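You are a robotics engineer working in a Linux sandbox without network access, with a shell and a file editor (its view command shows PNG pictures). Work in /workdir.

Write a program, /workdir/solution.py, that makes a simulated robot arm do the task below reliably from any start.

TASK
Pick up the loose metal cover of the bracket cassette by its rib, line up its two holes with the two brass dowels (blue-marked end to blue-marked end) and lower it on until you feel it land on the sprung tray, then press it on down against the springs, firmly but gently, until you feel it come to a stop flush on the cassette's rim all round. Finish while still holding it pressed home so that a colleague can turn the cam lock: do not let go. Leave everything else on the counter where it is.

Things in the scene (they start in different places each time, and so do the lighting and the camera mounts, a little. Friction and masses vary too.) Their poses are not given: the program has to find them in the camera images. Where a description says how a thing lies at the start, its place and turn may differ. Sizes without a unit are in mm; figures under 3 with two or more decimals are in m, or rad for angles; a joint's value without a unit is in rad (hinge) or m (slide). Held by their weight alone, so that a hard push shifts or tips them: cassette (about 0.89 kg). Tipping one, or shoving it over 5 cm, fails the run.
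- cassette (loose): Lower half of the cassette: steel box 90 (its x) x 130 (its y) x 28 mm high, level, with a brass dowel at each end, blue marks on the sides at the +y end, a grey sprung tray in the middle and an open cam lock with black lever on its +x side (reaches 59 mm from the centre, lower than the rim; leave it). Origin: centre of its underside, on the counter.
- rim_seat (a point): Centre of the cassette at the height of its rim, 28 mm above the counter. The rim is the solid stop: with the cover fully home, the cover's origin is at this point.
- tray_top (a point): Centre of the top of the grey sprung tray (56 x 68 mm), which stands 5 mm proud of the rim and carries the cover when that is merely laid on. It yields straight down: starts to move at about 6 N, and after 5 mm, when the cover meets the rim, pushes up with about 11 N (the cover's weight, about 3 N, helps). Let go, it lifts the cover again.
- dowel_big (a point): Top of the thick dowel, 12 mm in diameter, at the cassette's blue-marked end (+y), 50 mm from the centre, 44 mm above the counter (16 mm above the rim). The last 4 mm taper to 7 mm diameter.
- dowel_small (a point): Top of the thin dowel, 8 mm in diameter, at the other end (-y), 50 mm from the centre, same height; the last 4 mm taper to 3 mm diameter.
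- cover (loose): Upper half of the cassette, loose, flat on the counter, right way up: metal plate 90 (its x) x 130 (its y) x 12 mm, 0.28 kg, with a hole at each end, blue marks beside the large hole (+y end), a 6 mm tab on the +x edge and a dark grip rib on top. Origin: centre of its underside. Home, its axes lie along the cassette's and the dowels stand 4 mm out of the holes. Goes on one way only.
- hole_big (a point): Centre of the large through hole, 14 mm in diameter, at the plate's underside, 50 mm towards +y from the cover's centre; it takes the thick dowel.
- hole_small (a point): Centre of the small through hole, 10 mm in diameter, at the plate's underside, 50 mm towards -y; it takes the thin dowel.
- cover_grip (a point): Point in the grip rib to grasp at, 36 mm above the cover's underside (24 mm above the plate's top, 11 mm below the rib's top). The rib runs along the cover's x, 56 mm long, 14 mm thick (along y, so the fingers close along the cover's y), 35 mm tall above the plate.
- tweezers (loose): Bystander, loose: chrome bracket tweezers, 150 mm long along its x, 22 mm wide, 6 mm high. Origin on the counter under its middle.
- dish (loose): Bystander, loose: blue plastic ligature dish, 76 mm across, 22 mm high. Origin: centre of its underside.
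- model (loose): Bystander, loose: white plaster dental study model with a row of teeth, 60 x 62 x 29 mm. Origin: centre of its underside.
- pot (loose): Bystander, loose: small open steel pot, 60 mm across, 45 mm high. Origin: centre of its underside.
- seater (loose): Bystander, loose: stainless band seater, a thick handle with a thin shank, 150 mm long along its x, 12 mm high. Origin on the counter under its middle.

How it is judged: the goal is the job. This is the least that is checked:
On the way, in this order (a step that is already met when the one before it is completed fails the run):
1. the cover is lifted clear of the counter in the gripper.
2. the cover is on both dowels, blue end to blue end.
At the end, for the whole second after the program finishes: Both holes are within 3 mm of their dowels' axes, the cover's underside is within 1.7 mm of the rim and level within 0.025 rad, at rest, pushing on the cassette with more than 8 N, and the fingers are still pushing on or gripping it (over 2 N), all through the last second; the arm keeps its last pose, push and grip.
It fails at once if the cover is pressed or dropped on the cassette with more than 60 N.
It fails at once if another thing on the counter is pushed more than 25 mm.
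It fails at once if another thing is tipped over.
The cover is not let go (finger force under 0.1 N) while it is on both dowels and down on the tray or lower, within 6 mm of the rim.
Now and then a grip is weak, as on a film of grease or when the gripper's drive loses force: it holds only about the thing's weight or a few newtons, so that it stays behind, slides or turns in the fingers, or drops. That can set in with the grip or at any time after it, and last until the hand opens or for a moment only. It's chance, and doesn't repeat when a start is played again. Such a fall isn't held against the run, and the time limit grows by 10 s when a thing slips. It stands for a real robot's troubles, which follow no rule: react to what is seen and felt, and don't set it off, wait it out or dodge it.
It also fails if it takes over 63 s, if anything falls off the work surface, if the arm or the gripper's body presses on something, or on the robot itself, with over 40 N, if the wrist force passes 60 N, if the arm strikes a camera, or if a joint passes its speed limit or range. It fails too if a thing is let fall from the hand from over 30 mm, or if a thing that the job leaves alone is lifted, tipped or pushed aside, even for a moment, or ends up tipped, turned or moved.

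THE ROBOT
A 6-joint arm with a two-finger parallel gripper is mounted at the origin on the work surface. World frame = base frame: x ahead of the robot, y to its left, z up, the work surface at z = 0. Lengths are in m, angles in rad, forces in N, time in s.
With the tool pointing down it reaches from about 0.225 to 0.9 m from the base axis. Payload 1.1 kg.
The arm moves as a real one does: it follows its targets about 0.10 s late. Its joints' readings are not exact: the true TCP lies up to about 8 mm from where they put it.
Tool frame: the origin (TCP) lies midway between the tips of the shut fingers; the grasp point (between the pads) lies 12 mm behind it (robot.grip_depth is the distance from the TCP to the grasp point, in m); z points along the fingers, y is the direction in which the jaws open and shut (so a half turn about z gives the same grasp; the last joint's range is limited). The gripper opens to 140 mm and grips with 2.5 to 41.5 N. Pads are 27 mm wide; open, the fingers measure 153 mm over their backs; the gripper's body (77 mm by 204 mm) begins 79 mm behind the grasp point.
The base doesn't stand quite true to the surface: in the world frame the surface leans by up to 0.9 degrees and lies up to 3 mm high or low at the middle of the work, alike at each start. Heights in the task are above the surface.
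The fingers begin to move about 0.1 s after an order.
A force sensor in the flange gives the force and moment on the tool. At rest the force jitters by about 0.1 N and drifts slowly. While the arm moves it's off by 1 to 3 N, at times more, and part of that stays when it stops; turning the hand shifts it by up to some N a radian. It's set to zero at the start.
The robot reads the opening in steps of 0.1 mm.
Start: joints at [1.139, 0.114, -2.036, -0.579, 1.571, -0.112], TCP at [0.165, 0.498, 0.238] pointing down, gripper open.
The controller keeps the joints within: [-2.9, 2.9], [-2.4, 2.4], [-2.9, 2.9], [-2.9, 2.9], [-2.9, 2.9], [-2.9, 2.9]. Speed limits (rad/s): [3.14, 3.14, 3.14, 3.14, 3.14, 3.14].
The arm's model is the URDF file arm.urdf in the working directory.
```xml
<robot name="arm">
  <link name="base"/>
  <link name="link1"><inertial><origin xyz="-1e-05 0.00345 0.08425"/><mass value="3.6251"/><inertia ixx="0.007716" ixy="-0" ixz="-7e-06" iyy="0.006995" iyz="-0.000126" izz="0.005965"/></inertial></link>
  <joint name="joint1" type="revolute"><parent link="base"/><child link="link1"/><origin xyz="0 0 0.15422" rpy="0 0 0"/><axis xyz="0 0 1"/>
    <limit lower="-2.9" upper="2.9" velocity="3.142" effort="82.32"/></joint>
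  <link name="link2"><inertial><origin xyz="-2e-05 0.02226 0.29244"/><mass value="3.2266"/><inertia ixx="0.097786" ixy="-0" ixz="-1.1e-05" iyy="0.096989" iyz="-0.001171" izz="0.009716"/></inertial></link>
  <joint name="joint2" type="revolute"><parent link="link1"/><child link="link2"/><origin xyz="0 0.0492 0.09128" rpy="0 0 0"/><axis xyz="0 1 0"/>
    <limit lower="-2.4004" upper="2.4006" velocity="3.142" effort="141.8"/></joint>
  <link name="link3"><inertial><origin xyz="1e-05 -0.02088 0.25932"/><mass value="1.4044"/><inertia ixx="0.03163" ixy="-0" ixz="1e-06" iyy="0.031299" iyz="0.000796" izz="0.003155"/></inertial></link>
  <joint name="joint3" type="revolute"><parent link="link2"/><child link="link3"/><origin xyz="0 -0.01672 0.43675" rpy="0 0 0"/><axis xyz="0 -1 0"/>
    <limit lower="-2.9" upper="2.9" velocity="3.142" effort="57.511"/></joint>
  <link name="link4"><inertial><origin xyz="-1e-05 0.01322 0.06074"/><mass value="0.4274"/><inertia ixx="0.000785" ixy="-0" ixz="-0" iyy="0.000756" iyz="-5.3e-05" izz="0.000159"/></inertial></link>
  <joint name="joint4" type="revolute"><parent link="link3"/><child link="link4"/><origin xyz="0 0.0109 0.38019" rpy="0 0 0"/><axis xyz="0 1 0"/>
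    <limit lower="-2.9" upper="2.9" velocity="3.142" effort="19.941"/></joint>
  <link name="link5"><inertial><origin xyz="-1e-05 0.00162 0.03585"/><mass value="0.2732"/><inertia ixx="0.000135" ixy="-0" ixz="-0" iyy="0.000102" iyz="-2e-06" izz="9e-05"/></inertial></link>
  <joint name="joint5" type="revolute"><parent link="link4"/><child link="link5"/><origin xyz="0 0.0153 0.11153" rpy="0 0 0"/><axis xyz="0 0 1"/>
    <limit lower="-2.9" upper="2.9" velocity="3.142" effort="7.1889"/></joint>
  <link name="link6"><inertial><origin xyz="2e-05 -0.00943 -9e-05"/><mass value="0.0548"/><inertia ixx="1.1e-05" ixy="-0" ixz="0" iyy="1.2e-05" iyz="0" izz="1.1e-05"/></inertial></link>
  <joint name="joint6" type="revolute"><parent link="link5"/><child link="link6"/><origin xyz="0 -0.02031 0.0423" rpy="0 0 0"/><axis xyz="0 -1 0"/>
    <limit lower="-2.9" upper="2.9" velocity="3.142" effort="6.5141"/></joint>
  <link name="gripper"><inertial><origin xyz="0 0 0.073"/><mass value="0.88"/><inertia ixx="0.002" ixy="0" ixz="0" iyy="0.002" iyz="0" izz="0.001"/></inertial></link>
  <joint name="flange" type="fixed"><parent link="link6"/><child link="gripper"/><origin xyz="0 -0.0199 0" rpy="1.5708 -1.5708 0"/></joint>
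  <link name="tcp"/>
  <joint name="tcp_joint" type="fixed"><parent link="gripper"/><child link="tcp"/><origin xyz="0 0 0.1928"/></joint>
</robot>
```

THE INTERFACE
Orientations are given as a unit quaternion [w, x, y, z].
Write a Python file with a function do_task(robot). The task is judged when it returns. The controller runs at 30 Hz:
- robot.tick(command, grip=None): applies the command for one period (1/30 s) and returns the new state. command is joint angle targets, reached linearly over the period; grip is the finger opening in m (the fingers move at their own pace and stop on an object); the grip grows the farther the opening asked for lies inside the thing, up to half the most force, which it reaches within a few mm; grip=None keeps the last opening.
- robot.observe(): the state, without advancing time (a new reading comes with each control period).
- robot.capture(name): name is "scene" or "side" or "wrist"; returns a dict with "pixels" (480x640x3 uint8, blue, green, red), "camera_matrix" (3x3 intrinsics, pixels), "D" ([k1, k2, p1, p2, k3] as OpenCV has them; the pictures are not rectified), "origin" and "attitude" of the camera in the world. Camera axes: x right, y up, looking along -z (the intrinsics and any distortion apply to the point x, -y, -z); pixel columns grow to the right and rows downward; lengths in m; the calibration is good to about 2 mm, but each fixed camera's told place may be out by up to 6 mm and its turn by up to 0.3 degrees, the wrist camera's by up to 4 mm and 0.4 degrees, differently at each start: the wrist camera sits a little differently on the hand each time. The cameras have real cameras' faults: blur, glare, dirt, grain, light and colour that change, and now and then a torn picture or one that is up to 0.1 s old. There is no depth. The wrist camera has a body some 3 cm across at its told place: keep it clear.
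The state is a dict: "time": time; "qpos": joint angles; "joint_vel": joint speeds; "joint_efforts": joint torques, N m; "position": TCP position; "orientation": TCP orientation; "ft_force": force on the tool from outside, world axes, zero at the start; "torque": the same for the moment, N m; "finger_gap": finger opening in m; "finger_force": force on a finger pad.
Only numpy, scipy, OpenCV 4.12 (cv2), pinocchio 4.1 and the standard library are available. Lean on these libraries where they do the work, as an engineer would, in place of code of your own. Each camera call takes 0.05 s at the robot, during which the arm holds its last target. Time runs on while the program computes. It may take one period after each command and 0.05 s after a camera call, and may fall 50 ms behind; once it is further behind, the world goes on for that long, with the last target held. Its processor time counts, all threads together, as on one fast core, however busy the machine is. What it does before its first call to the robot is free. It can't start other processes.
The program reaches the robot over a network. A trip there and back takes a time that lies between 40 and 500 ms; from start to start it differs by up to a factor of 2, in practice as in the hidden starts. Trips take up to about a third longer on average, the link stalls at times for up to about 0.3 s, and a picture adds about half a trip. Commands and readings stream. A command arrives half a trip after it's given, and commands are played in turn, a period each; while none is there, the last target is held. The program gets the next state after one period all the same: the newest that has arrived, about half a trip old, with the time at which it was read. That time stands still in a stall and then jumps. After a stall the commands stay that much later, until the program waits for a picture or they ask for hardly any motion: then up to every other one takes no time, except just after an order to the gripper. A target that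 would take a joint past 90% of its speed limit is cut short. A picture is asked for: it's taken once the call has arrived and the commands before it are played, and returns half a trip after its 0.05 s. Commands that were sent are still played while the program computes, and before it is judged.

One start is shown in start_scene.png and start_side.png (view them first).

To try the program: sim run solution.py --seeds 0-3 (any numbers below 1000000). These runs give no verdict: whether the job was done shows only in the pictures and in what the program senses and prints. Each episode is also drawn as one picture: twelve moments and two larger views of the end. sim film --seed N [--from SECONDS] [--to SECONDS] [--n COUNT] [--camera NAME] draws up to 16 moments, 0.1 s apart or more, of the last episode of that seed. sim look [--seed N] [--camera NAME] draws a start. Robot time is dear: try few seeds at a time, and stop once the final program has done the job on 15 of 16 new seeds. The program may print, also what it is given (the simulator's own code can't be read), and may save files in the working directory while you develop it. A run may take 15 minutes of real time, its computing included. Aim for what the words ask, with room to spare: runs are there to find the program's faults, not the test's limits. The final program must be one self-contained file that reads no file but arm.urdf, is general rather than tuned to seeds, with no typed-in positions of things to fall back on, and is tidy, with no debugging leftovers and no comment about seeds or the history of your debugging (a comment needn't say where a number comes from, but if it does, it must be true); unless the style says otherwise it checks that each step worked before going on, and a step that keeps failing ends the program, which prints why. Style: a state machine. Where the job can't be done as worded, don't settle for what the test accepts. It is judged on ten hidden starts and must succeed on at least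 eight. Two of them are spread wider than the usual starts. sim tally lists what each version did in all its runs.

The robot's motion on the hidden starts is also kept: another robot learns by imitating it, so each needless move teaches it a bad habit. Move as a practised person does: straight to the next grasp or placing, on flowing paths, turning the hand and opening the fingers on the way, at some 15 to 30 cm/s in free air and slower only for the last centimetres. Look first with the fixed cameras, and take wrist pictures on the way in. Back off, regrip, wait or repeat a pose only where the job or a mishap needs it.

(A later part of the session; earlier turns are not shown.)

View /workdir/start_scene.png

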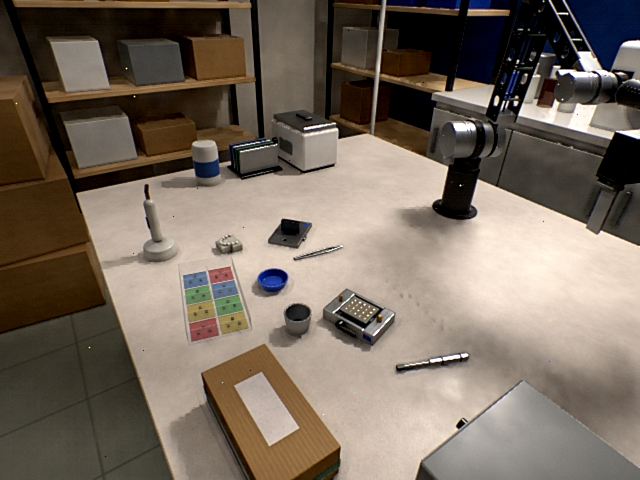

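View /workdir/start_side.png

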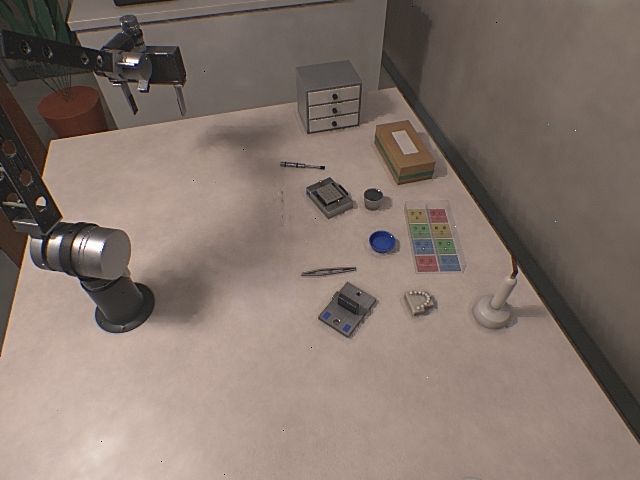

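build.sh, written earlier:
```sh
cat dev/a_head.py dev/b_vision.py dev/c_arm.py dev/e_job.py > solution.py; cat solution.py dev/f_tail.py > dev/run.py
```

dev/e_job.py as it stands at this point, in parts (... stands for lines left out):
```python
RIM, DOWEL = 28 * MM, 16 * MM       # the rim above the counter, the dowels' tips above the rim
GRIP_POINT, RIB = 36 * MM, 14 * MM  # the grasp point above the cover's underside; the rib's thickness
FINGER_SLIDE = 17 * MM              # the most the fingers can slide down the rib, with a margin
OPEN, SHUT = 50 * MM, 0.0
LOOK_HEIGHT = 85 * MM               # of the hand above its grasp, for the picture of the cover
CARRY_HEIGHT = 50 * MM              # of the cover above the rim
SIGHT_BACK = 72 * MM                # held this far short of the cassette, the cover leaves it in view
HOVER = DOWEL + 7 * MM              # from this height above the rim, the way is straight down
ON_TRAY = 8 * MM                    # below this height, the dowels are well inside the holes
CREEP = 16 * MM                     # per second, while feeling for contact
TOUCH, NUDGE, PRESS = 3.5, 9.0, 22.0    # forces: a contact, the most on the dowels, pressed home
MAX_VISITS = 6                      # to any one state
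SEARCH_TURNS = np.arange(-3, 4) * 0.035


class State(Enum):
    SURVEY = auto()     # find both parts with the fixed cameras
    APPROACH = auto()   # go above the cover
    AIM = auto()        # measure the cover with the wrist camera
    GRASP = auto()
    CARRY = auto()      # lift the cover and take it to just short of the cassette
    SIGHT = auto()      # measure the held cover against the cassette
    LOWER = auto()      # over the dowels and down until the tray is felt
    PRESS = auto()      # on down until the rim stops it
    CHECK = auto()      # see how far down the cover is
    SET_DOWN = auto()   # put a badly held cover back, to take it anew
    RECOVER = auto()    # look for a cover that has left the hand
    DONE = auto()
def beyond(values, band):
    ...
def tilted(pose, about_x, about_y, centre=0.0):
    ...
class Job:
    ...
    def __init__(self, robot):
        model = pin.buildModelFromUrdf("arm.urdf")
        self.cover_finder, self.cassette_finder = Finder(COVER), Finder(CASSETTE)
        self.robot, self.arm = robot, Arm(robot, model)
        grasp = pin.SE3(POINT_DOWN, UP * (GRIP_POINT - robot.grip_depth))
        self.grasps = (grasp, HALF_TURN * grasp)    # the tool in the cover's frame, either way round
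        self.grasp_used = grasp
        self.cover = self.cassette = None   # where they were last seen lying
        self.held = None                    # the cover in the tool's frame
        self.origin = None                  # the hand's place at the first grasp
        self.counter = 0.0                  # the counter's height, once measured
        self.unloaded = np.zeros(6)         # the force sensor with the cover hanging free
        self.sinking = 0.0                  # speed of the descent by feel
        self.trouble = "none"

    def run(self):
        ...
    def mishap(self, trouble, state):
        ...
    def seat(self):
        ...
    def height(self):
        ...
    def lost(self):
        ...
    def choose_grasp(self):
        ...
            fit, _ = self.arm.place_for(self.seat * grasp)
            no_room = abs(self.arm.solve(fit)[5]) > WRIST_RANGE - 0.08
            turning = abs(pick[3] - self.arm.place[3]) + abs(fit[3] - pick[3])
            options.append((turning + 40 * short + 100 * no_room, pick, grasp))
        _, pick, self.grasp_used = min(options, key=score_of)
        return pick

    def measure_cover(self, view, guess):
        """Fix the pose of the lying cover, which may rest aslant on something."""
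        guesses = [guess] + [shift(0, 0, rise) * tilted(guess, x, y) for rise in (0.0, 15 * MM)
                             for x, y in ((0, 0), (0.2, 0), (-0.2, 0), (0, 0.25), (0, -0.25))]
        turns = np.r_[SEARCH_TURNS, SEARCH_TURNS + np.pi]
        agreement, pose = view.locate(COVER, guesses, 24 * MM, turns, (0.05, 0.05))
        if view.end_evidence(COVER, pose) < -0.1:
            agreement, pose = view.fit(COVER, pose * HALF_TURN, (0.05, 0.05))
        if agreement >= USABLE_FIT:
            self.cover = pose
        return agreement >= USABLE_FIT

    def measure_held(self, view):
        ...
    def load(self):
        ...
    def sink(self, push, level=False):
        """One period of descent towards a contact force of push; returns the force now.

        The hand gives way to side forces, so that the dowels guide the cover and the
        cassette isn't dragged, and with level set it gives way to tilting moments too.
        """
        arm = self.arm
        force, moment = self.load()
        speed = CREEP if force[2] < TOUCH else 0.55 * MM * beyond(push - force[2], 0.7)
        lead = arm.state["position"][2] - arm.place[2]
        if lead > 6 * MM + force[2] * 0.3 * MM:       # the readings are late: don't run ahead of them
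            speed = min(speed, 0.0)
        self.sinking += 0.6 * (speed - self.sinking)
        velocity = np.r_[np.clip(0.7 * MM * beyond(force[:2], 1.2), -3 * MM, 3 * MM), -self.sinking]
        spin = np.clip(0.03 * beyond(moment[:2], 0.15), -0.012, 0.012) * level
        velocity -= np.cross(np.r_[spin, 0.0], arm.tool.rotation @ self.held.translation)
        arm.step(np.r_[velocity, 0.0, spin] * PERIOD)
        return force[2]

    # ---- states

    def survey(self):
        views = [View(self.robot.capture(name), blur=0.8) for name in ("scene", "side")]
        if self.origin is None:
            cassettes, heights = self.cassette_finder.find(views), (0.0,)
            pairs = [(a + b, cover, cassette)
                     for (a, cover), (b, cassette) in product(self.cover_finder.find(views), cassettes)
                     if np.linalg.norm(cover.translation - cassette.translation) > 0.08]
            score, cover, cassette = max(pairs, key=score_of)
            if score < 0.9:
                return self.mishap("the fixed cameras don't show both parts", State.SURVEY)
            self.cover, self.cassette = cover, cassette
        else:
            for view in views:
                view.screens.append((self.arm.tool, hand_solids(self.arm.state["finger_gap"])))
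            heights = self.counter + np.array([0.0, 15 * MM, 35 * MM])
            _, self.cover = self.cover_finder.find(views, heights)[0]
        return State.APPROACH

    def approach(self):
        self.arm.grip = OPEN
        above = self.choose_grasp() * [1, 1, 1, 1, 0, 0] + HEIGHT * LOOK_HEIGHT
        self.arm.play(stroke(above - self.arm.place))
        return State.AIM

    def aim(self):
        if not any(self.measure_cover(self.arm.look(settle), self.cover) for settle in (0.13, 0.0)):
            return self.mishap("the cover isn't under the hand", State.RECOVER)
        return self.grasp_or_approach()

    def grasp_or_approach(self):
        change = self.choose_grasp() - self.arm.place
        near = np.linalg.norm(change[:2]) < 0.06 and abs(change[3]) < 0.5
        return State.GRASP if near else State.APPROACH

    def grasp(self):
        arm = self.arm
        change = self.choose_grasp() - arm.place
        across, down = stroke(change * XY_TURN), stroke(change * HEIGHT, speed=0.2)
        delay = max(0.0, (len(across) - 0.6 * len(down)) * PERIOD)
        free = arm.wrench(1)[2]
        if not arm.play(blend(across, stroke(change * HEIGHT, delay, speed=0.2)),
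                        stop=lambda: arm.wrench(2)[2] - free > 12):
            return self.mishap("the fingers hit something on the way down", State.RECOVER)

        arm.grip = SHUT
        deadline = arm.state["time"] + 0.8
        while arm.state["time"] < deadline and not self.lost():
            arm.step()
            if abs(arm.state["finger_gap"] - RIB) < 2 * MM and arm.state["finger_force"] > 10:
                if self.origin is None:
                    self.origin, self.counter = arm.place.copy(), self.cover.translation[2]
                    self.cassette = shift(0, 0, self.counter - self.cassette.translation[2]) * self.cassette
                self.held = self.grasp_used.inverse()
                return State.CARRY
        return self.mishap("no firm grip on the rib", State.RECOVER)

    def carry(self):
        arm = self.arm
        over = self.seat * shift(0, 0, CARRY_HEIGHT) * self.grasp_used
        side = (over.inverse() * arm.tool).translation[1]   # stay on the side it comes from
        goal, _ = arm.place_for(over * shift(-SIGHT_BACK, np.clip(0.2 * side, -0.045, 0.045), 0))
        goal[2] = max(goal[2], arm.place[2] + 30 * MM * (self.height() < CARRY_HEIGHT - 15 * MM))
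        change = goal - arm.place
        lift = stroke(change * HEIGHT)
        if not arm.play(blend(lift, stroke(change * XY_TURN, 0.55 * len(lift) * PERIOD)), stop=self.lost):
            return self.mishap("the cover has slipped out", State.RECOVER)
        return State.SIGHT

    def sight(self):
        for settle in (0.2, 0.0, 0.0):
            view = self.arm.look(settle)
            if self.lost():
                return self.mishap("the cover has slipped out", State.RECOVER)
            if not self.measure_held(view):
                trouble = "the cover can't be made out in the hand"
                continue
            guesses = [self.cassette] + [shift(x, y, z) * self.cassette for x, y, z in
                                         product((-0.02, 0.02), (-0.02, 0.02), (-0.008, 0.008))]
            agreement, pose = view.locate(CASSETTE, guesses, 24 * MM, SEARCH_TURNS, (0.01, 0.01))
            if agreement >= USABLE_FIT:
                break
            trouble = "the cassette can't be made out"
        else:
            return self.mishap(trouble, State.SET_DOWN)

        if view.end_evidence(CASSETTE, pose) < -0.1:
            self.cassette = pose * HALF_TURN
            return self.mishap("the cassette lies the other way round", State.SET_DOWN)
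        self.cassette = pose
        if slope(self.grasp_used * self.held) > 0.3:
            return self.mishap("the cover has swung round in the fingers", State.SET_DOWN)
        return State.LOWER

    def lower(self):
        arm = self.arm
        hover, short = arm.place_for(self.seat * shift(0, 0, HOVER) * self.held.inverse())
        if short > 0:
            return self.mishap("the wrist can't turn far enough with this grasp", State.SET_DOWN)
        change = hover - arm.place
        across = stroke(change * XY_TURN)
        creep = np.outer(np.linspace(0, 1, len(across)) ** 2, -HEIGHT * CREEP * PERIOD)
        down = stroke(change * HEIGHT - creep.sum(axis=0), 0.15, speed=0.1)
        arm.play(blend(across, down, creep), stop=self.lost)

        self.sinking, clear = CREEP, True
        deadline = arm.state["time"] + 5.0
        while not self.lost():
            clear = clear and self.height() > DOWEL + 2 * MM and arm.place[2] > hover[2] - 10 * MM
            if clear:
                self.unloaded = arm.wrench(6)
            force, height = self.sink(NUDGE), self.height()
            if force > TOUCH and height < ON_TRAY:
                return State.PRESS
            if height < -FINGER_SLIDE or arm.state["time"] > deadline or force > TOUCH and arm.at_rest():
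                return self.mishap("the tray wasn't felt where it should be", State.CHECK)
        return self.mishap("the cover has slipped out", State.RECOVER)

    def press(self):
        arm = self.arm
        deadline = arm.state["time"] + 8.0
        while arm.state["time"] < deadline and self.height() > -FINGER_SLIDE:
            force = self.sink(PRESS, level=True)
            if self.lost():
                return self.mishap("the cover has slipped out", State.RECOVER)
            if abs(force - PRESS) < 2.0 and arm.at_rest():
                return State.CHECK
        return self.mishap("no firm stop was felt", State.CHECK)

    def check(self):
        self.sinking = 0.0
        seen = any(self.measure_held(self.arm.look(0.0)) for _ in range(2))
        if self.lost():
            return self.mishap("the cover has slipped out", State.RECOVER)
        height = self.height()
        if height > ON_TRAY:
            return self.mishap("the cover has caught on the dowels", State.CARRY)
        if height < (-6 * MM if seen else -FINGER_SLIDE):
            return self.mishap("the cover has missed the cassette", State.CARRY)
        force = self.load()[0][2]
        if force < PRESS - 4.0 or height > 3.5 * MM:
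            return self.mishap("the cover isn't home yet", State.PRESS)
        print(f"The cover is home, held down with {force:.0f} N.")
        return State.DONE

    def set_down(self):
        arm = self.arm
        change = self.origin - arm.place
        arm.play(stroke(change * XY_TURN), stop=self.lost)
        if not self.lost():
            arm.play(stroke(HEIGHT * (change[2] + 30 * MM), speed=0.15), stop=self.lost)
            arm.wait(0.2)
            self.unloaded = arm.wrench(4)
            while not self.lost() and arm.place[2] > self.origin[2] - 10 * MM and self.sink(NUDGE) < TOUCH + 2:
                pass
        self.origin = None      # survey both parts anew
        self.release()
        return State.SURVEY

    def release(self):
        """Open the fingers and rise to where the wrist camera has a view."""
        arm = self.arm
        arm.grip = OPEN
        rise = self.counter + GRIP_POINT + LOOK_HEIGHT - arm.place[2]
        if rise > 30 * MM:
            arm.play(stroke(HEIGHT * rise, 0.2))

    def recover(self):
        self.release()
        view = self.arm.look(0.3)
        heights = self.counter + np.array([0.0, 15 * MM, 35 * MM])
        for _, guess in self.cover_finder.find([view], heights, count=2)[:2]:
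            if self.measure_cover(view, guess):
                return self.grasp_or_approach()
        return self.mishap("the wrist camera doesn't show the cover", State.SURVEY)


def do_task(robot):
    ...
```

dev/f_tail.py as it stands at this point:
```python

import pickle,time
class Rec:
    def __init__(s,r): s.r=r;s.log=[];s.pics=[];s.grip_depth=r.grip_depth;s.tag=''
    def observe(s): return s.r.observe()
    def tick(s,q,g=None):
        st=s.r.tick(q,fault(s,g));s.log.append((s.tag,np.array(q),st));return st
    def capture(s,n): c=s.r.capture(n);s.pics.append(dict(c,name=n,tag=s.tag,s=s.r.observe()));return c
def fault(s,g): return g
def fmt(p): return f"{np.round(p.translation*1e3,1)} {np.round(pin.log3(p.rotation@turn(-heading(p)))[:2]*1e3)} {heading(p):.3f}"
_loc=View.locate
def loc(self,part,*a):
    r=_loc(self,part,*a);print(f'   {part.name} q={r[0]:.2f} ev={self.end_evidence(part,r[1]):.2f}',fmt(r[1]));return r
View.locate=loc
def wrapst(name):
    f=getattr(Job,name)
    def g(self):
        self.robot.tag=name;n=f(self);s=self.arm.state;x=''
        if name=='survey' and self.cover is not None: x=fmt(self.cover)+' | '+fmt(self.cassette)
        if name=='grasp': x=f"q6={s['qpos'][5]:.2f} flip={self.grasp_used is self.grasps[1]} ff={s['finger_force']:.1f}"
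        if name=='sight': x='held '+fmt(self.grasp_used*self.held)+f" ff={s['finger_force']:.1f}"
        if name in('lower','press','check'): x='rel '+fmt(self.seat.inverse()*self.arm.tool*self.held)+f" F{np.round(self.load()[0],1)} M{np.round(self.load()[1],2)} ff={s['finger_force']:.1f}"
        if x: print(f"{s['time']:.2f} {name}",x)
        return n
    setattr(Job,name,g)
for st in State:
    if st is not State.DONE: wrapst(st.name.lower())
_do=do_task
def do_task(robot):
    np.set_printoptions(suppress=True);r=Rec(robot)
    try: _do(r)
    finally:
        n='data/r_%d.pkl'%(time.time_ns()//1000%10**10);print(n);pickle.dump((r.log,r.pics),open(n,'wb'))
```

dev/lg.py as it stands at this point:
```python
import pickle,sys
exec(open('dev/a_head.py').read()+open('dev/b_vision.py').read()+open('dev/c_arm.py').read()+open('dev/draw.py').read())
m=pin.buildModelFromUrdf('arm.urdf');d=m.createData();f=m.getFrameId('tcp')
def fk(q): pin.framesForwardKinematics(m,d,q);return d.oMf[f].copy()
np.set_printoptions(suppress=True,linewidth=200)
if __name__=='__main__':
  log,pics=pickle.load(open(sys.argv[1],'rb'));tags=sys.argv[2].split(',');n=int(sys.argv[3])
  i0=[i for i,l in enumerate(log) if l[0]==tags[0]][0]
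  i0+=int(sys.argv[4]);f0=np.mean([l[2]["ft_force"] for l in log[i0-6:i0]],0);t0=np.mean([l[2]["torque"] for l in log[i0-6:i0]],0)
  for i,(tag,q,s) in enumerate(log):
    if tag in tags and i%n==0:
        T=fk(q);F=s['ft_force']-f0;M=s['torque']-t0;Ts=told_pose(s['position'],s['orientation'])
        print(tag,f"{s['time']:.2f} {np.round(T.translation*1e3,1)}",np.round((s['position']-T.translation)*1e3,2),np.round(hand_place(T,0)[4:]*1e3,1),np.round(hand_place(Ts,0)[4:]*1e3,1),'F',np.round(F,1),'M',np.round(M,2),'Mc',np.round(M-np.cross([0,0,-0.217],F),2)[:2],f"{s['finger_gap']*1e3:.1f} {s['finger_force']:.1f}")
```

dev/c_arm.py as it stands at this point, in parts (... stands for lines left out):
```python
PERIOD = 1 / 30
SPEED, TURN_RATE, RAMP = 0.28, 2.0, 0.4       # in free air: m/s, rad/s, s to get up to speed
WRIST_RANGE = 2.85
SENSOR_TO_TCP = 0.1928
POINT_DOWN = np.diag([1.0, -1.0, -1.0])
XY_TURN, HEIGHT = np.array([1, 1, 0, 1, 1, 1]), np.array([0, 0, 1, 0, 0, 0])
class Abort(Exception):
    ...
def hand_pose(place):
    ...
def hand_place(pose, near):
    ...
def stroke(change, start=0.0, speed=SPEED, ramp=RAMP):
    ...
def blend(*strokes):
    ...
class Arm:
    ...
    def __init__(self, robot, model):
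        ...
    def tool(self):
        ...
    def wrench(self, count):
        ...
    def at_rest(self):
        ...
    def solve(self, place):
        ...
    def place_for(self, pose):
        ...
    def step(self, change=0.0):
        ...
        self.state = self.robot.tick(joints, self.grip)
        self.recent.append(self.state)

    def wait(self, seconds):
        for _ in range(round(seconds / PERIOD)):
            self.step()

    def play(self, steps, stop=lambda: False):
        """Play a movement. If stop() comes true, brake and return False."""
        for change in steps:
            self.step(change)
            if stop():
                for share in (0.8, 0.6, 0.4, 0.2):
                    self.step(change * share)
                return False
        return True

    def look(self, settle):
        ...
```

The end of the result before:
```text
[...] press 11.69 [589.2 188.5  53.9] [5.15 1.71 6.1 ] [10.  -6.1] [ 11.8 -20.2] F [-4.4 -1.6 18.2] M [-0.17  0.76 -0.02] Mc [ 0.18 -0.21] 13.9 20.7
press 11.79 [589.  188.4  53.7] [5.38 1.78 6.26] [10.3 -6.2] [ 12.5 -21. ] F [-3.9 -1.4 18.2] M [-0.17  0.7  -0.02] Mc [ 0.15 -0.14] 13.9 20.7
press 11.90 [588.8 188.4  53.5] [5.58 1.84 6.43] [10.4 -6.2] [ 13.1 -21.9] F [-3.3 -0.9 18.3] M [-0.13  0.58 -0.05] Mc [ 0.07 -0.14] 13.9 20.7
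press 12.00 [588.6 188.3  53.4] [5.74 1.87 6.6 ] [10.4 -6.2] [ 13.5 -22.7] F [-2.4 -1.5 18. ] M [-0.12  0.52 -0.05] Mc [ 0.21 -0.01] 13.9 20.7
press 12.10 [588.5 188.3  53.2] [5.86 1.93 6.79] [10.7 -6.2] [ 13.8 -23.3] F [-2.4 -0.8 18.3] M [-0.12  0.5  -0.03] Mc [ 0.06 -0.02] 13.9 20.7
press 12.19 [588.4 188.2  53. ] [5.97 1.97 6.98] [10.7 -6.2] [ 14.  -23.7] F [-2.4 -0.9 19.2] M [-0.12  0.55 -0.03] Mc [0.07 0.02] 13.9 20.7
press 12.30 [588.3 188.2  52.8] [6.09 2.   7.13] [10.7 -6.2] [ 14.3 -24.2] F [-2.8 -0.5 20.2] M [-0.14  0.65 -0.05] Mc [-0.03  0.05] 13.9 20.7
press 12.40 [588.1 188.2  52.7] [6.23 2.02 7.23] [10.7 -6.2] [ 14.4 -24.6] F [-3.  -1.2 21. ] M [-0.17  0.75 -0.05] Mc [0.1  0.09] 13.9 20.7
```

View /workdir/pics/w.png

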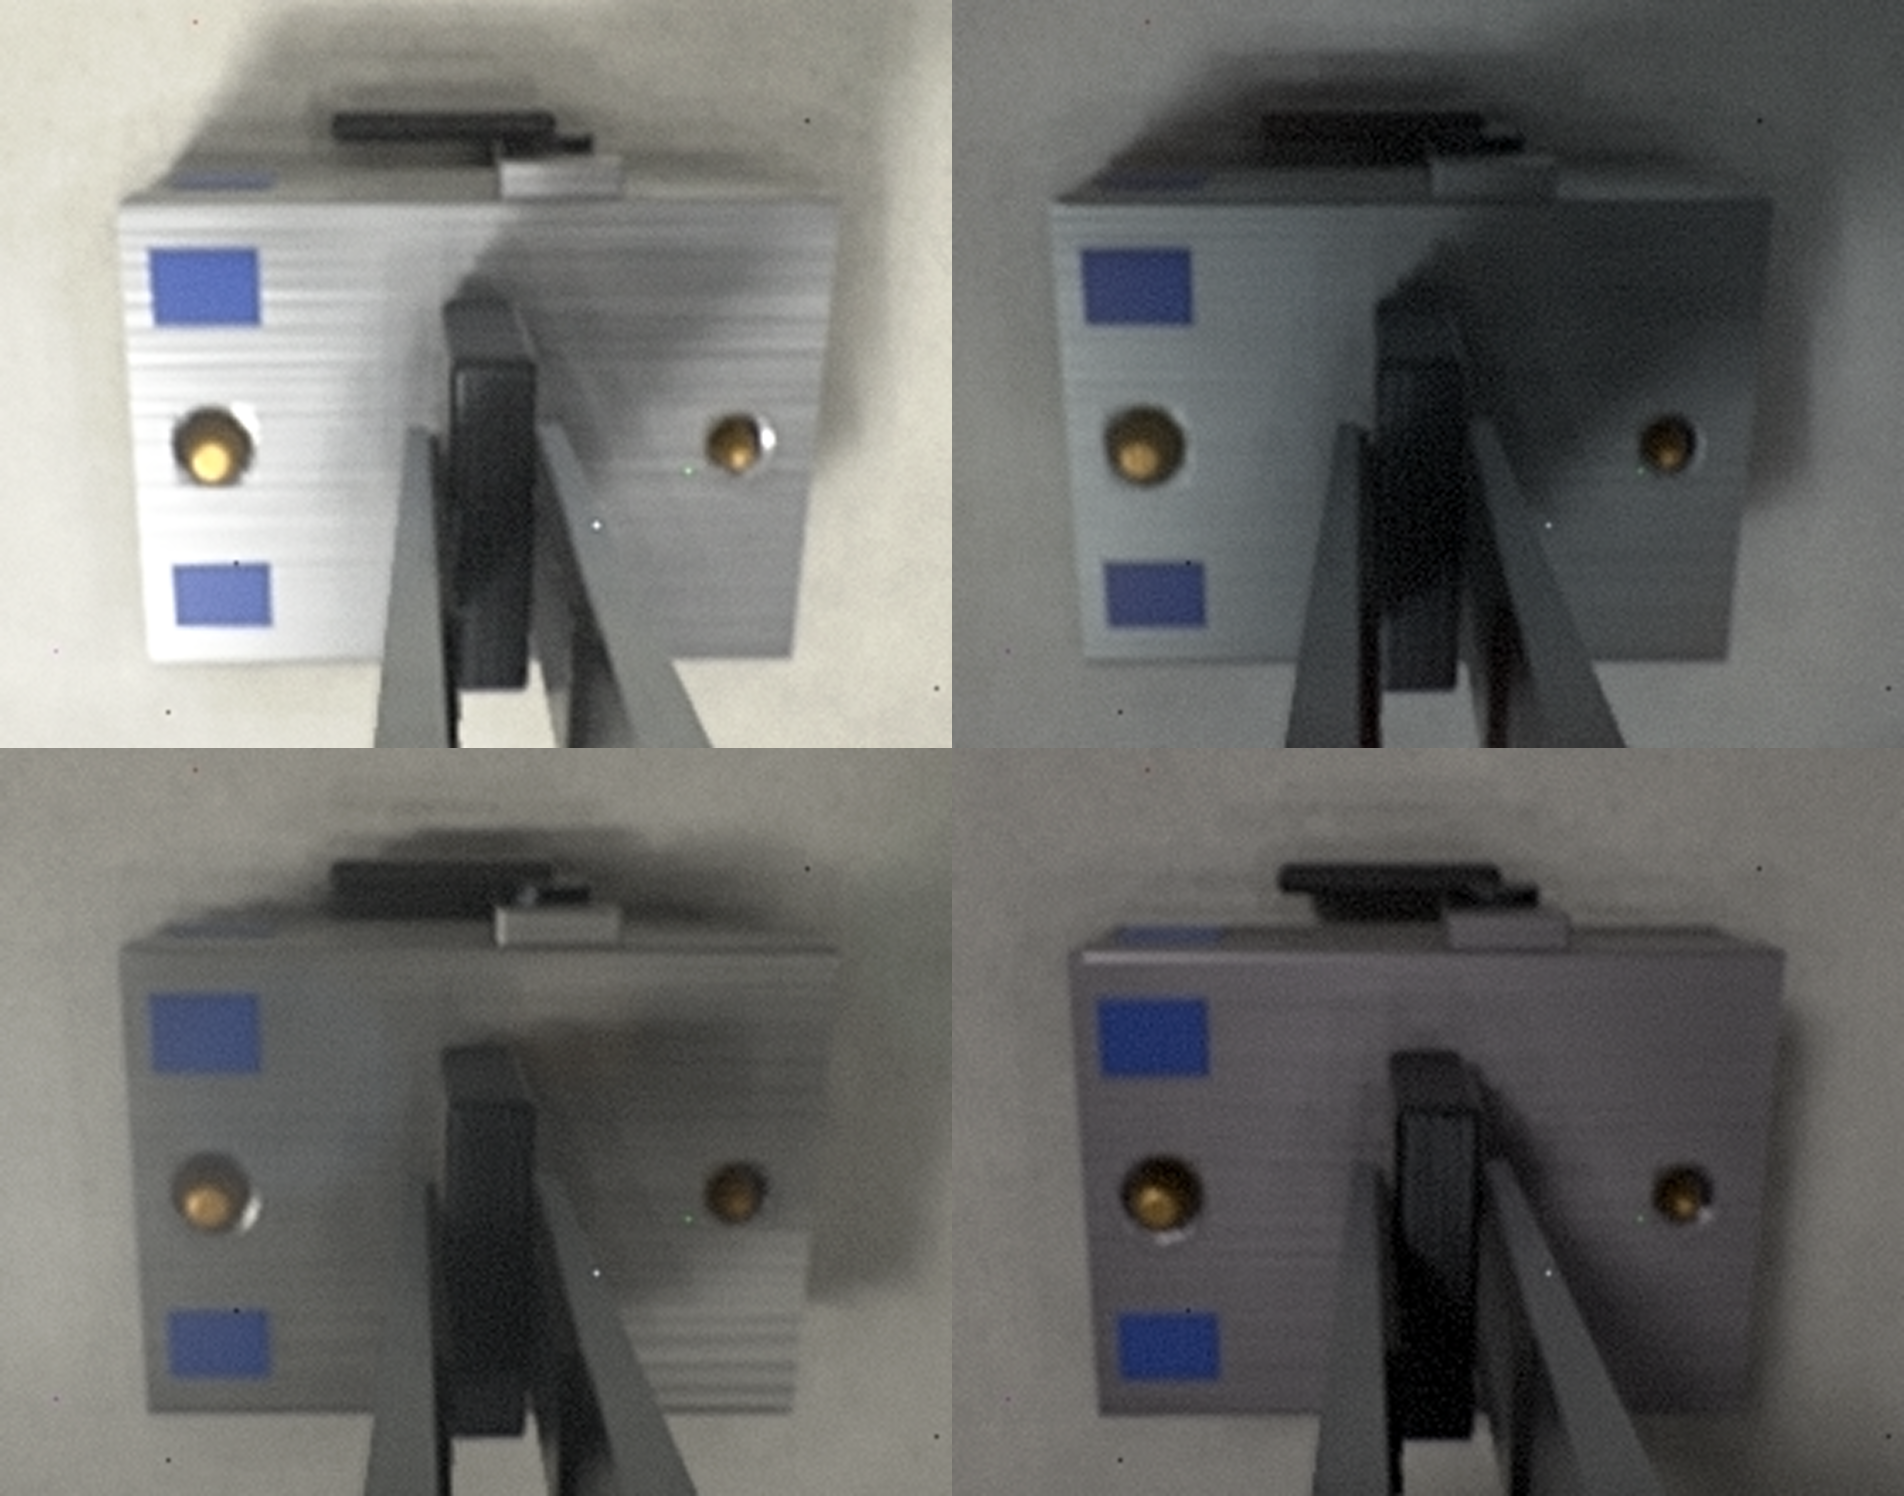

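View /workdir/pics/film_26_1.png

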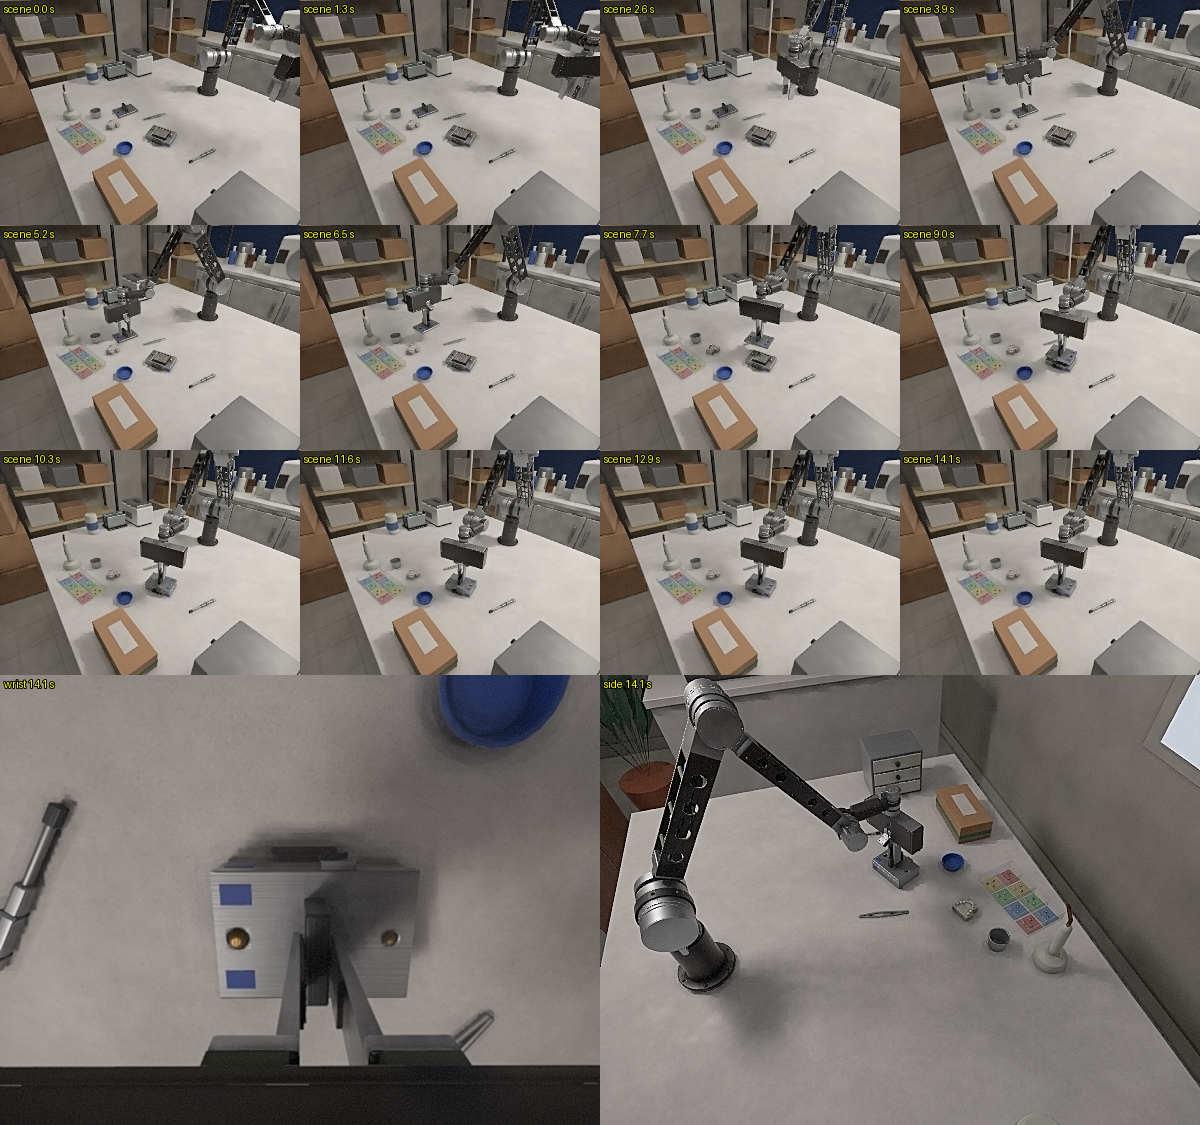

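```bash
cd /workdir; python - <<'E'
s=open('dev/e_job.py').read()
def rep(a,b):
    global s
    assert s.count(a)==1,a
    s=s.replace(a,b)
def between(a,b,new):
    global s
    i=s.index(a);j=s.index(b,i);s=s[:i]+new+s[j:]
rep("    SURVEY = auto()     # find both parts with the fixed cameras","    SURVEY = auto()     # find the parts with the fixed cameras")
rep("    GRASP = auto()\n","    DESCEND = auto()    # bring the open fingers down round the rib\n    GRIP = auto()       # close them, and feel that they hold\n")
rep("        self.origin = None                  # the hand's place at the first grasp\n","        self.origin = None                  # the hand's place at the first grasp\n        self.misses = []                    # (part, position) that the wrist camera didn't bear out\n")
rep("TOUCH, NUDGE, PRESS = 3.5, 9.0, 22.0    # forces: a contact, the most on the dowels, pressed home","TOUCH, NUDGE, PRESS = 3.5, 9.0, 23.0    # forces: a contact, the most on the dowels, pressed home\nFIRM_GRIP = 10.0")
rep("0.55 * MM * beyond(push - force[2], 0.7)","0.8 * MM * beyond(push - force[2], 0.7)")
rep("np.clip(0.7 * MM * beyond(force[:2], 1.2), -3 * MM, 3 * MM)","np.clip(1.2 * MM * beyond(force[:2], 1.0), -5 * MM, 5 * MM)")
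rep("abs(force - PRESS) < 2.0","abs(force - PRESS) < 3.0")
rep("force < PRESS - 4.0","force < PRESS - 5.0")
between("    def survey(self):","    def approach",'''    def survey(self):
        views = [View(self.robot.capture(name), blur=0.8) for name in ("scene", "side")]
        for view in views:
            view.screens.append((self.arm.tool, hand_solids(self.arm.state["finger_gap"])))
        dropped = self.origin is not None
        covers = self.sightings(self.cover_finder, views, self.cover, FALLEN if dropped else FALLEN[:1])
        cassettes = self.sightings(self.cassette_finder, views, self.cassette, FALLEN[:1])
        pairs = [(a + b, cover, cassette) for (a, cover), (b, cassette) in product(covers, cassettes)
                 if dropped or np.linalg.norm(cover.translation - cassette.translation) > 0.08]
        if not pairs:
            return self.mishap("the fixed cameras don't show the cover and the cassette", State.SURVEY)
        _, self.cover, self.cassette = max(pairs, key=score_of)
        return State.CARRY if self.arm.grip == SHUT else State.APPROACH

''')
rep("    def measure_cover(self",'''    def sightings(self, finder, views, known, rises):
        """(score, pose) pairs for a part, or just its pose if that is known."""
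        if known is not None:
            return [(1.0, known)]
        misses = [position for part, position in self.misses if part is finder.part]
        return [(score - 0.15 * sum(np.linalg.norm(pose.translation - miss) < 0.05 for miss in misses), pose)
                for score, pose in finder.find(views, self.counter + rises) if score > 0.35]

    def measure_cover(self''')
rep("SEARCH_TURNS = np","FALLEN = np.array([0, 15, 35]) * MM     # heights above the counter at which a dropped cover may lie\nSEARCH_TURNS = np")
rep('''            return self.mishap("the cover isn't under''','''            self.misses.append((COVER, self.cover.translation.copy()))
            return self.mishap("the cover isn't under''')
rep("return State.GRASP if near","return State.DESCEND if near")
s=s.replace("grasp_or_approach","way_to_cover")
between("    def way_to_cover(self):","    def grasp(self)","")
rep("    def sightings(self",'''    def way_to_cover(self):
        """Straight down if the hand is about over the cover, or else there first."""
        change = self.choose_grasp() - self.arm.place
        near = np.linalg.norm(change[:2]) < 0.06 and abs(change[3]) < 0.5
        return State.DESCEND if near else State.APPROACH

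    def sightings(self''')
rep("    def grasp(self):","    def descend(self):")
between('''
        arm.grip = SHUT
''',"    def carry",'''        return State.GRIP

    def grip(self):
        arm = self.arm

        def on_rib():
            return abs(arm.state["finger_gap"] - RIB) < 2 * MM

        arm.grip = SHUT
        if arm.wait_for(lambda: on_rib() and arm.state["finger_force"] > FIRM_GRIP, 1.3):
            if self.origin is None:
                self.origin, self.counter = arm.place.copy(), self.cover.translation[2]
                self.cassette = shift(0, 0, self.counter) * self.cassette
            self.held = self.grasp_used.inverse()
            return State.CARRY
        if not on_rib():
            return self.mishap("the fingers have missed the rib", State.RECOVER)
        arm.grip = OPEN
        arm.wait_for(lambda: arm.state["finger_gap"] > 2 * RIB, 1.3)
        return self.mishap("the grip is weak", State.GRIP)

''')
between("        goal[2] = max(","        change = goal","")
between("    def sight(self):","        self.cassette = pose\n",'''    def sight(self):
        guesses = [self.cassette] + [shift(x, y, z) * self.cassette for x, y, z in
                                     product((-0.02, 0.02), (-0.02, 0.02), (-0.008, 0.008))]
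        for settle in (0.2, 0.0, 0.0):
            view = self.arm.look(settle)
            if self.lost():
                return self.mishap("the cover has slipped out", State.RECOVER)
            cover_seen = self.measure_held(view)
            agreement, pose = view.locate(CASSETTE, guesses, 24 * MM, SEARCH_TURNS, (0.025, 0.025))
            if cover_seen and agreement >= USABLE_FIT:
                break
        if not cover_seen:
            return self.mishap("the cover can't be made out in the hand", State.SET_DOWN)
        if agreement < USABLE_FIT:
            self.misses.append((CASSETTE, self.cassette.translation.copy()))
            self.cassette = None
            return self.mishap("the cassette isn't in front of the hand", State.SURVEY)
        if view.end_evidence(CASSETTE, pose) < -0.1:
            self.cassette = pose * HALF_TURN
            return self.mishap("the cassette lies the other way round", State.CARRY)
''')
between("        across = stroke(change * XY_TURN)\n        creep","\n        self.sinking, clear",'''        run_in = np.outer(np.linspace(0, 1, 12), -HEIGHT * CREEP * PERIOD)
        steps = blend(stroke(change * XY_TURN), stroke(change * HEIGHT - run_in.sum(axis=0), 0.1, speed=0.1))
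        steps[-len(run_in):] += run_in      # so that it ends at creeping speed and not at rest
        arm.play(steps, stop=self.lost)
''')
between("    def set_down(self):","def do_task",'''    def set_down(self):
        arm = self.arm
        change = self.origin - arm.place
        if (arm.play(stroke(change * XY_TURN), stop=self.lost)
                and arm.play(stroke(HEIGHT * (change[2] + 30 * MM), speed=0.15), stop=self.lost)):
            arm.wait(0.3)
            self.unloaded = arm.wrench(4)
            deadline = arm.state["time"] + 3.5
            while arm.state["time"] < deadline and not self.lost():
                if self.sink(NUDGE) > TOUCH:
                    break
        return State.RECOVER

    def recover(self):
        arm = self.arm
        arm.grip = OPEN
        rise = self.counter + GRIP_POINT + LOOK_HEIGHT - arm.place[2]
        if rise > 30 * MM:
            arm.play(stroke(HEIGHT * rise, 0.2))
        view = arm.look(0.2)
        for _, guess in self.cover_finder.find([view], self.counter + FALLEN, count=2)[:2]:
            if self.measure_cover(view, guess):
                return self.way_to_cover()
        self.cover = None
        return self.mishap("the wrist camera doesn't show the cover", State.SURVEY)


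''')
open('dev/e_job.py','w').write(s)
s=open('dev/c_arm.py').read()
rep("    def play(self",'''    def wait_for(self, condition, seconds):
        """Hold still until the condition is met; False if that takes too long."""
        deadline = self.state["time"] + seconds
        while self.state["time"] < deadline:
            self.step()
            if condition():
                return True
        return False

    def play(self''')
open('dev/c_arm.py','w').write(s)
s=open('dev/f_tail.py').read().replace("name=='grasp'","name=='grip'").replace("name=='survey' and self.cover is not None","name=='survey' and self.cover is not None and self.cassette is not None");open('dev/f_tail.py','w').write(s)
E
sh dev/build.sh; sim run dev/run.py --seeds 4-11 | grep -v drawn
```

```text
seed 4: ran (14.07 s, 0.58 s of it while the program computed)
  peaks (forces smoothed over 0.04 s; joint_speed as a share of its limit): {'wrist_N': 25.26, 'joint_speed': 0.58}
  printed:
    0.00 survey [590.3 244.3   0. ] [ 0. -0.] -2.396 | [ 580.5 -226.5    0. ] [0. 0.] -0.433
       cover q=0.74 ev=0.76 [598.7 249.2  11. ] [ 16. -56.] -2.387
    5.08 grip q6=2.69 flip=False ff=10.1
       cover q=0.91 ev=0.74 [ 532.5 -155.4   83. ] [-13. -26.] -0.433
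       cassette q=0.96 ev=0.14 [ 586.4 -227.3   -2.3] [ 3. -5.] -0.417
    7.91 sight held [-0.8 -1.2 -6.5] [ -0. -28.] -0.002 ff=20.7
    10.30 lower rel [ 0.7 -0.1  5.5] [-0. -2.] 0.000 F[-3.2  1.2  6.2] M[ 0.06 -0.16 -0.02] ff=20.8
    12.33 press rel [ 4.  -0.1 -8.9] [  0. -18.] 0.002 F[-6.8  3.2 25.6] M[0.24 0.1  0.02] ff=20.8
       cover q=0.86 ev=0.73 [ 588.2 -228.    26. ] [  1. -11.] -0.415
    The cover is home, held down with 25 N.
    12.63 check rel [2.  0.3 0.3] [ 1. -6.] 0.002 F[-5.9  2.5 25.5] M[0.3  0.16 0.01] ff=20.8
    data/r_4687624621.pkl
seed 5: ran (13.61 s, 0.32 s of it while the program computed)
  peaks (forces smoothed over 0.04 s; joint_speed as a share of its limit): {'wrist_N': 23.48, 'joint_speed': 0.47}
  printed:
    0.00 survey [ 623.7 -173.     0. ] [ 0. -0.] 1.160 | [477.9 182.3   0. ] [ 0. -0.] -0.222
       cover q=0.82 ev=0.76 [ 632.3 -169.8    9.4] [ 31. -80.] 1.156
    5.84 grip q6=-1.53 flip=False ff=20.7
       cover q=0.81 ev=0.67 [394.  154.3  79.2] [16. 56.] -0.215
       cassette q=0.96 ev=0.28 [483.3 183.    4. ] [ 1. -5.] -0.214
    8.61 sight held [-4.3 -0.3 -8.8] [ 2. 59.] 0.008 ff=20.5
    11.11 lower rel [0.7 0.6 3.2] [ 1. -3.] 0.000 F[-2.2  0.9  5.6] M[-0.08  0.02  0.03] ff=20.6
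    11.88 press rel [ 3.6  1.8 -1.6] [  7. -15.] -0.001 F[-7.3 -2.  24.7] M[ 0.21 -0.06  0.06] ff=20.8
       cover q=0.84 ev=0.61 [486.7 182.9  31.2] [  7. -18.] -0.223
    The cover is home, held down with 23 N.
    12.18 check rel [ 3.4  0.7 -0.8] [  9. -11.] -0.009 F[-5.4 -1.7 23.4] M[0.23 0.02 0.06] ff=20.8
    data/r_4677031800.pkl
seed 6: ran (12.84 s, 0.23 s of it while the program computed)
  peaks (forces smoothed over 0.04 s; joint_speed as a share of its limit): {'wrist_N': 21.33, 'joint_speed': 0.54}
  printed:
    0.00 survey [555.8 302.7   0. ] [0. 0.] -2.840 | [ 631. -132.    0.] [ 0. -0.] -0.131
       cover q=0.81 ev=0.49 [557.6 307.1  11.3] [ 5. 21.] -2.853
    4.57 grip q6=-2.85 flip=False ff=20.5
       cover q=0.87 ev=0.56 [564.5 -79.9  89.7] [ 5. 42.] -0.132
       cassette q=0.92 ev=0.11 [ 630.6 -134.4    6.2] [ 6. -6.] -0.122
    7.59 sight held [-0.5 -2.2  0.1] [-1. 42.] -0.002 ff=20.7
    9.97 lower rel [ 0.8 -0.4  5.2] [-0. -3.] 0.000 F[-3.1  0.4  5.9] M[ 0.16 -0.22 -0.03] ff=20.7
    11.00 press rel [ 3.3 -0.6  0.1] [ -0. -18.] 0.002 F[-6.9  0.3 22.9] M[ 0.41  0.03 -0.01] ff=20.8
       cover q=0.82 ev=0.55 [ 633.3 -135.2   33.6] [  5. -29.] -0.122
    The cover is home, held down with 23 N.
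    11.40 check rel [ 3.  -0.3 -0.6] [  2. -23.] 0.000 F[-5.3  0.4 22.6] M[ 0.32  0.12 -0.03] ff=20.8
    data/r_4675846237.pkl
seed 7: ran (12.67 s, 0.25 s of it while the program computed)
  peaks (forces smoothed over 0.04 s; joint_speed as a share of its limit): {'wrist_N': 23.77, 'joint_speed': 0.45}
  printed:
    0.00 survey [493.6 -55.8   0. ] [0. 0.] 0.745 | [587.1 270.7   0. ] [0. 0.] -0.274
       cover q=0.84 ev=0.77 [497.9 -59.7  10.2] [-27.  50.] 0.728
    5.22 grip q6=-0.94 flip=False ff=20.7
       cover q=0.90 ev=0.75 [505.5 246.   80.7] [-21. -69.] -0.271
       cassette q=0.96 ev=0.28 [593.6 273.2   9.7] [ 4. -4.] -0.269
    7.65 sight held [ 0.6 -0.9 -7.6] [ -1. -72.] 0.003 ff=20.7
    9.95 lower rel [0.8 0.4 4.8] [ 2. -2.] -0.000 F[-1.7 -1.3  6.2] M[ 0.22 -0.09 -0.  ] ff=20.7
    10.88 press rel [ 3.1  2.1 -0.8] [ 10. -13.] 0.000 F[-4.9 -3.1 21.5] M[ 0.2   0.02 -0.01] ff=20.8
       cover q=0.92 ev=0.71 [597.  275.4  36.9] [16. -9.] -0.266
    The cover is home, held down with 23 N.
    11.22 check rel [ 2.8  3.2 -0.9] [13. -2.] 0.002 F[-4.9 -3.3 23.1] M[ 0.13  0.09 -0.01] ff=20.8
    data/r_4675733778.pkl
seed 8: ran (13.21 s, 0.24 s of it while the program computed)
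  peaks (forces smoothed over 0.04 s; joint_speed as a share of its limit): {'wrist_N': 24.01, 'joint_speed': 0.53}
  printed:
    0.00 survey [635.9 294.1   0. ] [ 0. -0.] -2.487 | [ 482.4 -146.6    0. ] [ 0. -0.] 0.274
       cover q=0.79 ev=0.69 [636.8 301.9   8.7] [  9. -28.] -2.461
    4.89 grip q6=-0.32 flip=True ff=20.7
       cover q=0.87 ev=0.79 [539.7 -83.5  88.9] [ 1. -7.] 0.273
       cassette q=0.96 ev=0.19 [ 488.7 -140.1    0.2] [-5. -0.] 0.286
    7.99 sight held [-0.3 -0.3  1.2] [ 0. -6.] -0.002 ff=20.7
    10.28 lower rel [ 0.7 -0.5  6.7] [-2. -2.] 0.000 F[-1.  -0.5  6.3] M[0.36 0.01 0.05] ff=20.7
    11.26 press rel [ 3.7 -2.   1.3] [ -4. -15.] 0.002 F[-5.   0.9 23.5] M[0.49 0.01 0.04] ff=20.8
       cover q=0.89 ev=0.79 [ 493.1 -140.2   29.5] [  4. -33.] 0.286
    The cover is home, held down with 24 N.
    11.76 check rel [ 4.1 -1.5  1.3] [ -1. -33.] -0.000 F[-3.8  1.3 23.8] M[0.43 0.1  0.03] ff=20.8
    data/r_4691590342.pkl
seed 9: ran (13.18 s, 0.23 s of it while the program computed)
  peaks (forces smoothed over 0.04 s; joint_speed as a share of its limit): {'wrist_N': 18.67, 'joint_speed': 0.57}
  printed:
    0.00 survey [ 551.6 -181.3    0. ] [ 0. -0.] 2.466 | [457.1 348.4   0. ] [ 0. -0.] 0.283
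       cover q=0.95 ev=0.64 [ 560.4 -186.7    1.9] [19. -3.] 2.479
    5.32 grip q6=-2.85 flip=False ff=21.6
       cover q=0.84 ev=0.54 [401.3 281.8  80.5] [-2.  7.] 0.286
       cassette q=0.93 ev=0.10 [464.6 344.4   8.3] [ -3. -10.] 0.280
    8.32 sight held [-0.1 -2.7  0.3] [-0.  8.] 0.004 ff=20.7
    10.53 lower rel [0.8 0.4 5.6] [ 1. -3.] 0.000 F[-1.9 -0.7  5.9] M[ 0.05 -0.01  0.  ] ff=20.8
    11.57 press rel [3.6 1.6 0.1] [  7. -18.] -0.000 F[-2.6 -4.  21. ] M[0.47 0.06 0.06] ff=20.8
       cover q=0.78 ev=0.54 [467.2 347.5  35.8] [ 13. -28.] 0.281
    The cover is home, held down with 20 N.
    11.81 check rel [ 3.7  2.1 -0.5] [ 10. -21.] 0.001 F[-2.  -3.  20.1] M[0.38 0.08 0.06] ff=20.8
    data/r_4691364463.pkl
seed 10: ran (12.47 s, 0.23 s of it while the program computed)
  peaks (forces smoothed over 0.04 s; joint_speed as a share of its limit): {'wrist_N': 20.38, 'joint_speed': 0.57}
  printed:
    0.00 survey [602.9 123.6   0. ] [ 0. -0.] -1.742 | [ 584.6 -233.     0. ] [ 0. -0.] -0.353
       cover q=0.91 ev=0.73 [609.5 122.5   4.1] [  3. -19.] -1.753
    5.06 grip q6=1.86 flip=False ff=20.7
       cover q=0.96 ev=0.50 [ 532.3 -164.3   82.7] [ 4. 10.] -0.359
       cassette q=0.93 ev=0.16 [ 586.1 -239.    -0.4] [  4. -11.] -0.347
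    7.44 sight held [-0.7  1.8 -0.3] [-0. 12.] -0.005 ff=20.7
    9.85 lower rel [ 0.7 -0.1  4.5] [ 0. -3.] 0.000 F[-2.3  1.2  5.8] M[ 0.05 -0.07 -0.02] ff=20.7
    10.72 press rel [ 4.2 -0.7 -0.5] [ -2. -15.] 0.000 F[-4.2  2.6 21. ] M[ 0.18  0.24 -0.02] ff=20.8
       cover q=0.89 ev=0.52 [ 589.6 -241.    27.1] [ 4. -7.] -0.344
    The cover is home, held down with 22 N.
    11.03 check rel [ 4.2 -0.5 -0.5] [-2.  4.] 0.003 F[-4.1  2.6 21.7] M[ 0.17  0.23 -0.01] ff=20.8
    data/r_4692585522.pkl
seed 11: ran (12.62 s, 0.2 s of it while the program computed)
  peaks (forces smoothed over 0.04 s; joint_speed as a share of its limit): {'wrist_N': 23.06, 'joint_speed': 0.2}
  printed:
    0.00 survey [478.8 339.5   0. ] [0. 0.] 0.785 | [ 451.4 -308.6    0. ] [ 0. -0.] -0.484
       cover q=0.90 ev=0.77 [483.  337.7   5.4] [ 22. -36.] 0.804
    4.11 grip q6=-0.29 flip=False ff=20.7
       cover q=0.86 ev=0.89 [ 406.8 -237.    84.2] [4. 9.] -0.487
       cassette q=0.95 ev=0.11 [ 446.9 -313.    -1.7] [-0. -3.] -0.470
    7.57 sight held [-0.2 -2.6  0.7] [-1. 10.] -0.004 ff=20.7
    9.96 lower rel [ 0.7 -0.2  4.3] [-0. -3.] -0.000 F[-2.2  1.4  5.8] M[-0.03 -0.34 -0.01] ff=20.7
    10.86 press rel [ 4.6 -0.8 -0.9] [ -3. -18.] 0.000 F[-4.1  3.1 24.1] M[ 0.38 -0.1   0.04] ff=20.8
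       cover q=0.86 ev=0.87 [ 450.5 -315.3   25.1] [-8. -8.] -0.469
    The cover is home, held down with 23 N.
    11.17 check rel [ 4.4 -0.4 -1.1] [-4. -8.] 0.001 F[-3.2  2.  23.3] M[ 0.45 -0.02  0.03] ff=20.8
    data/r_4702288992.pkl
8 run
```

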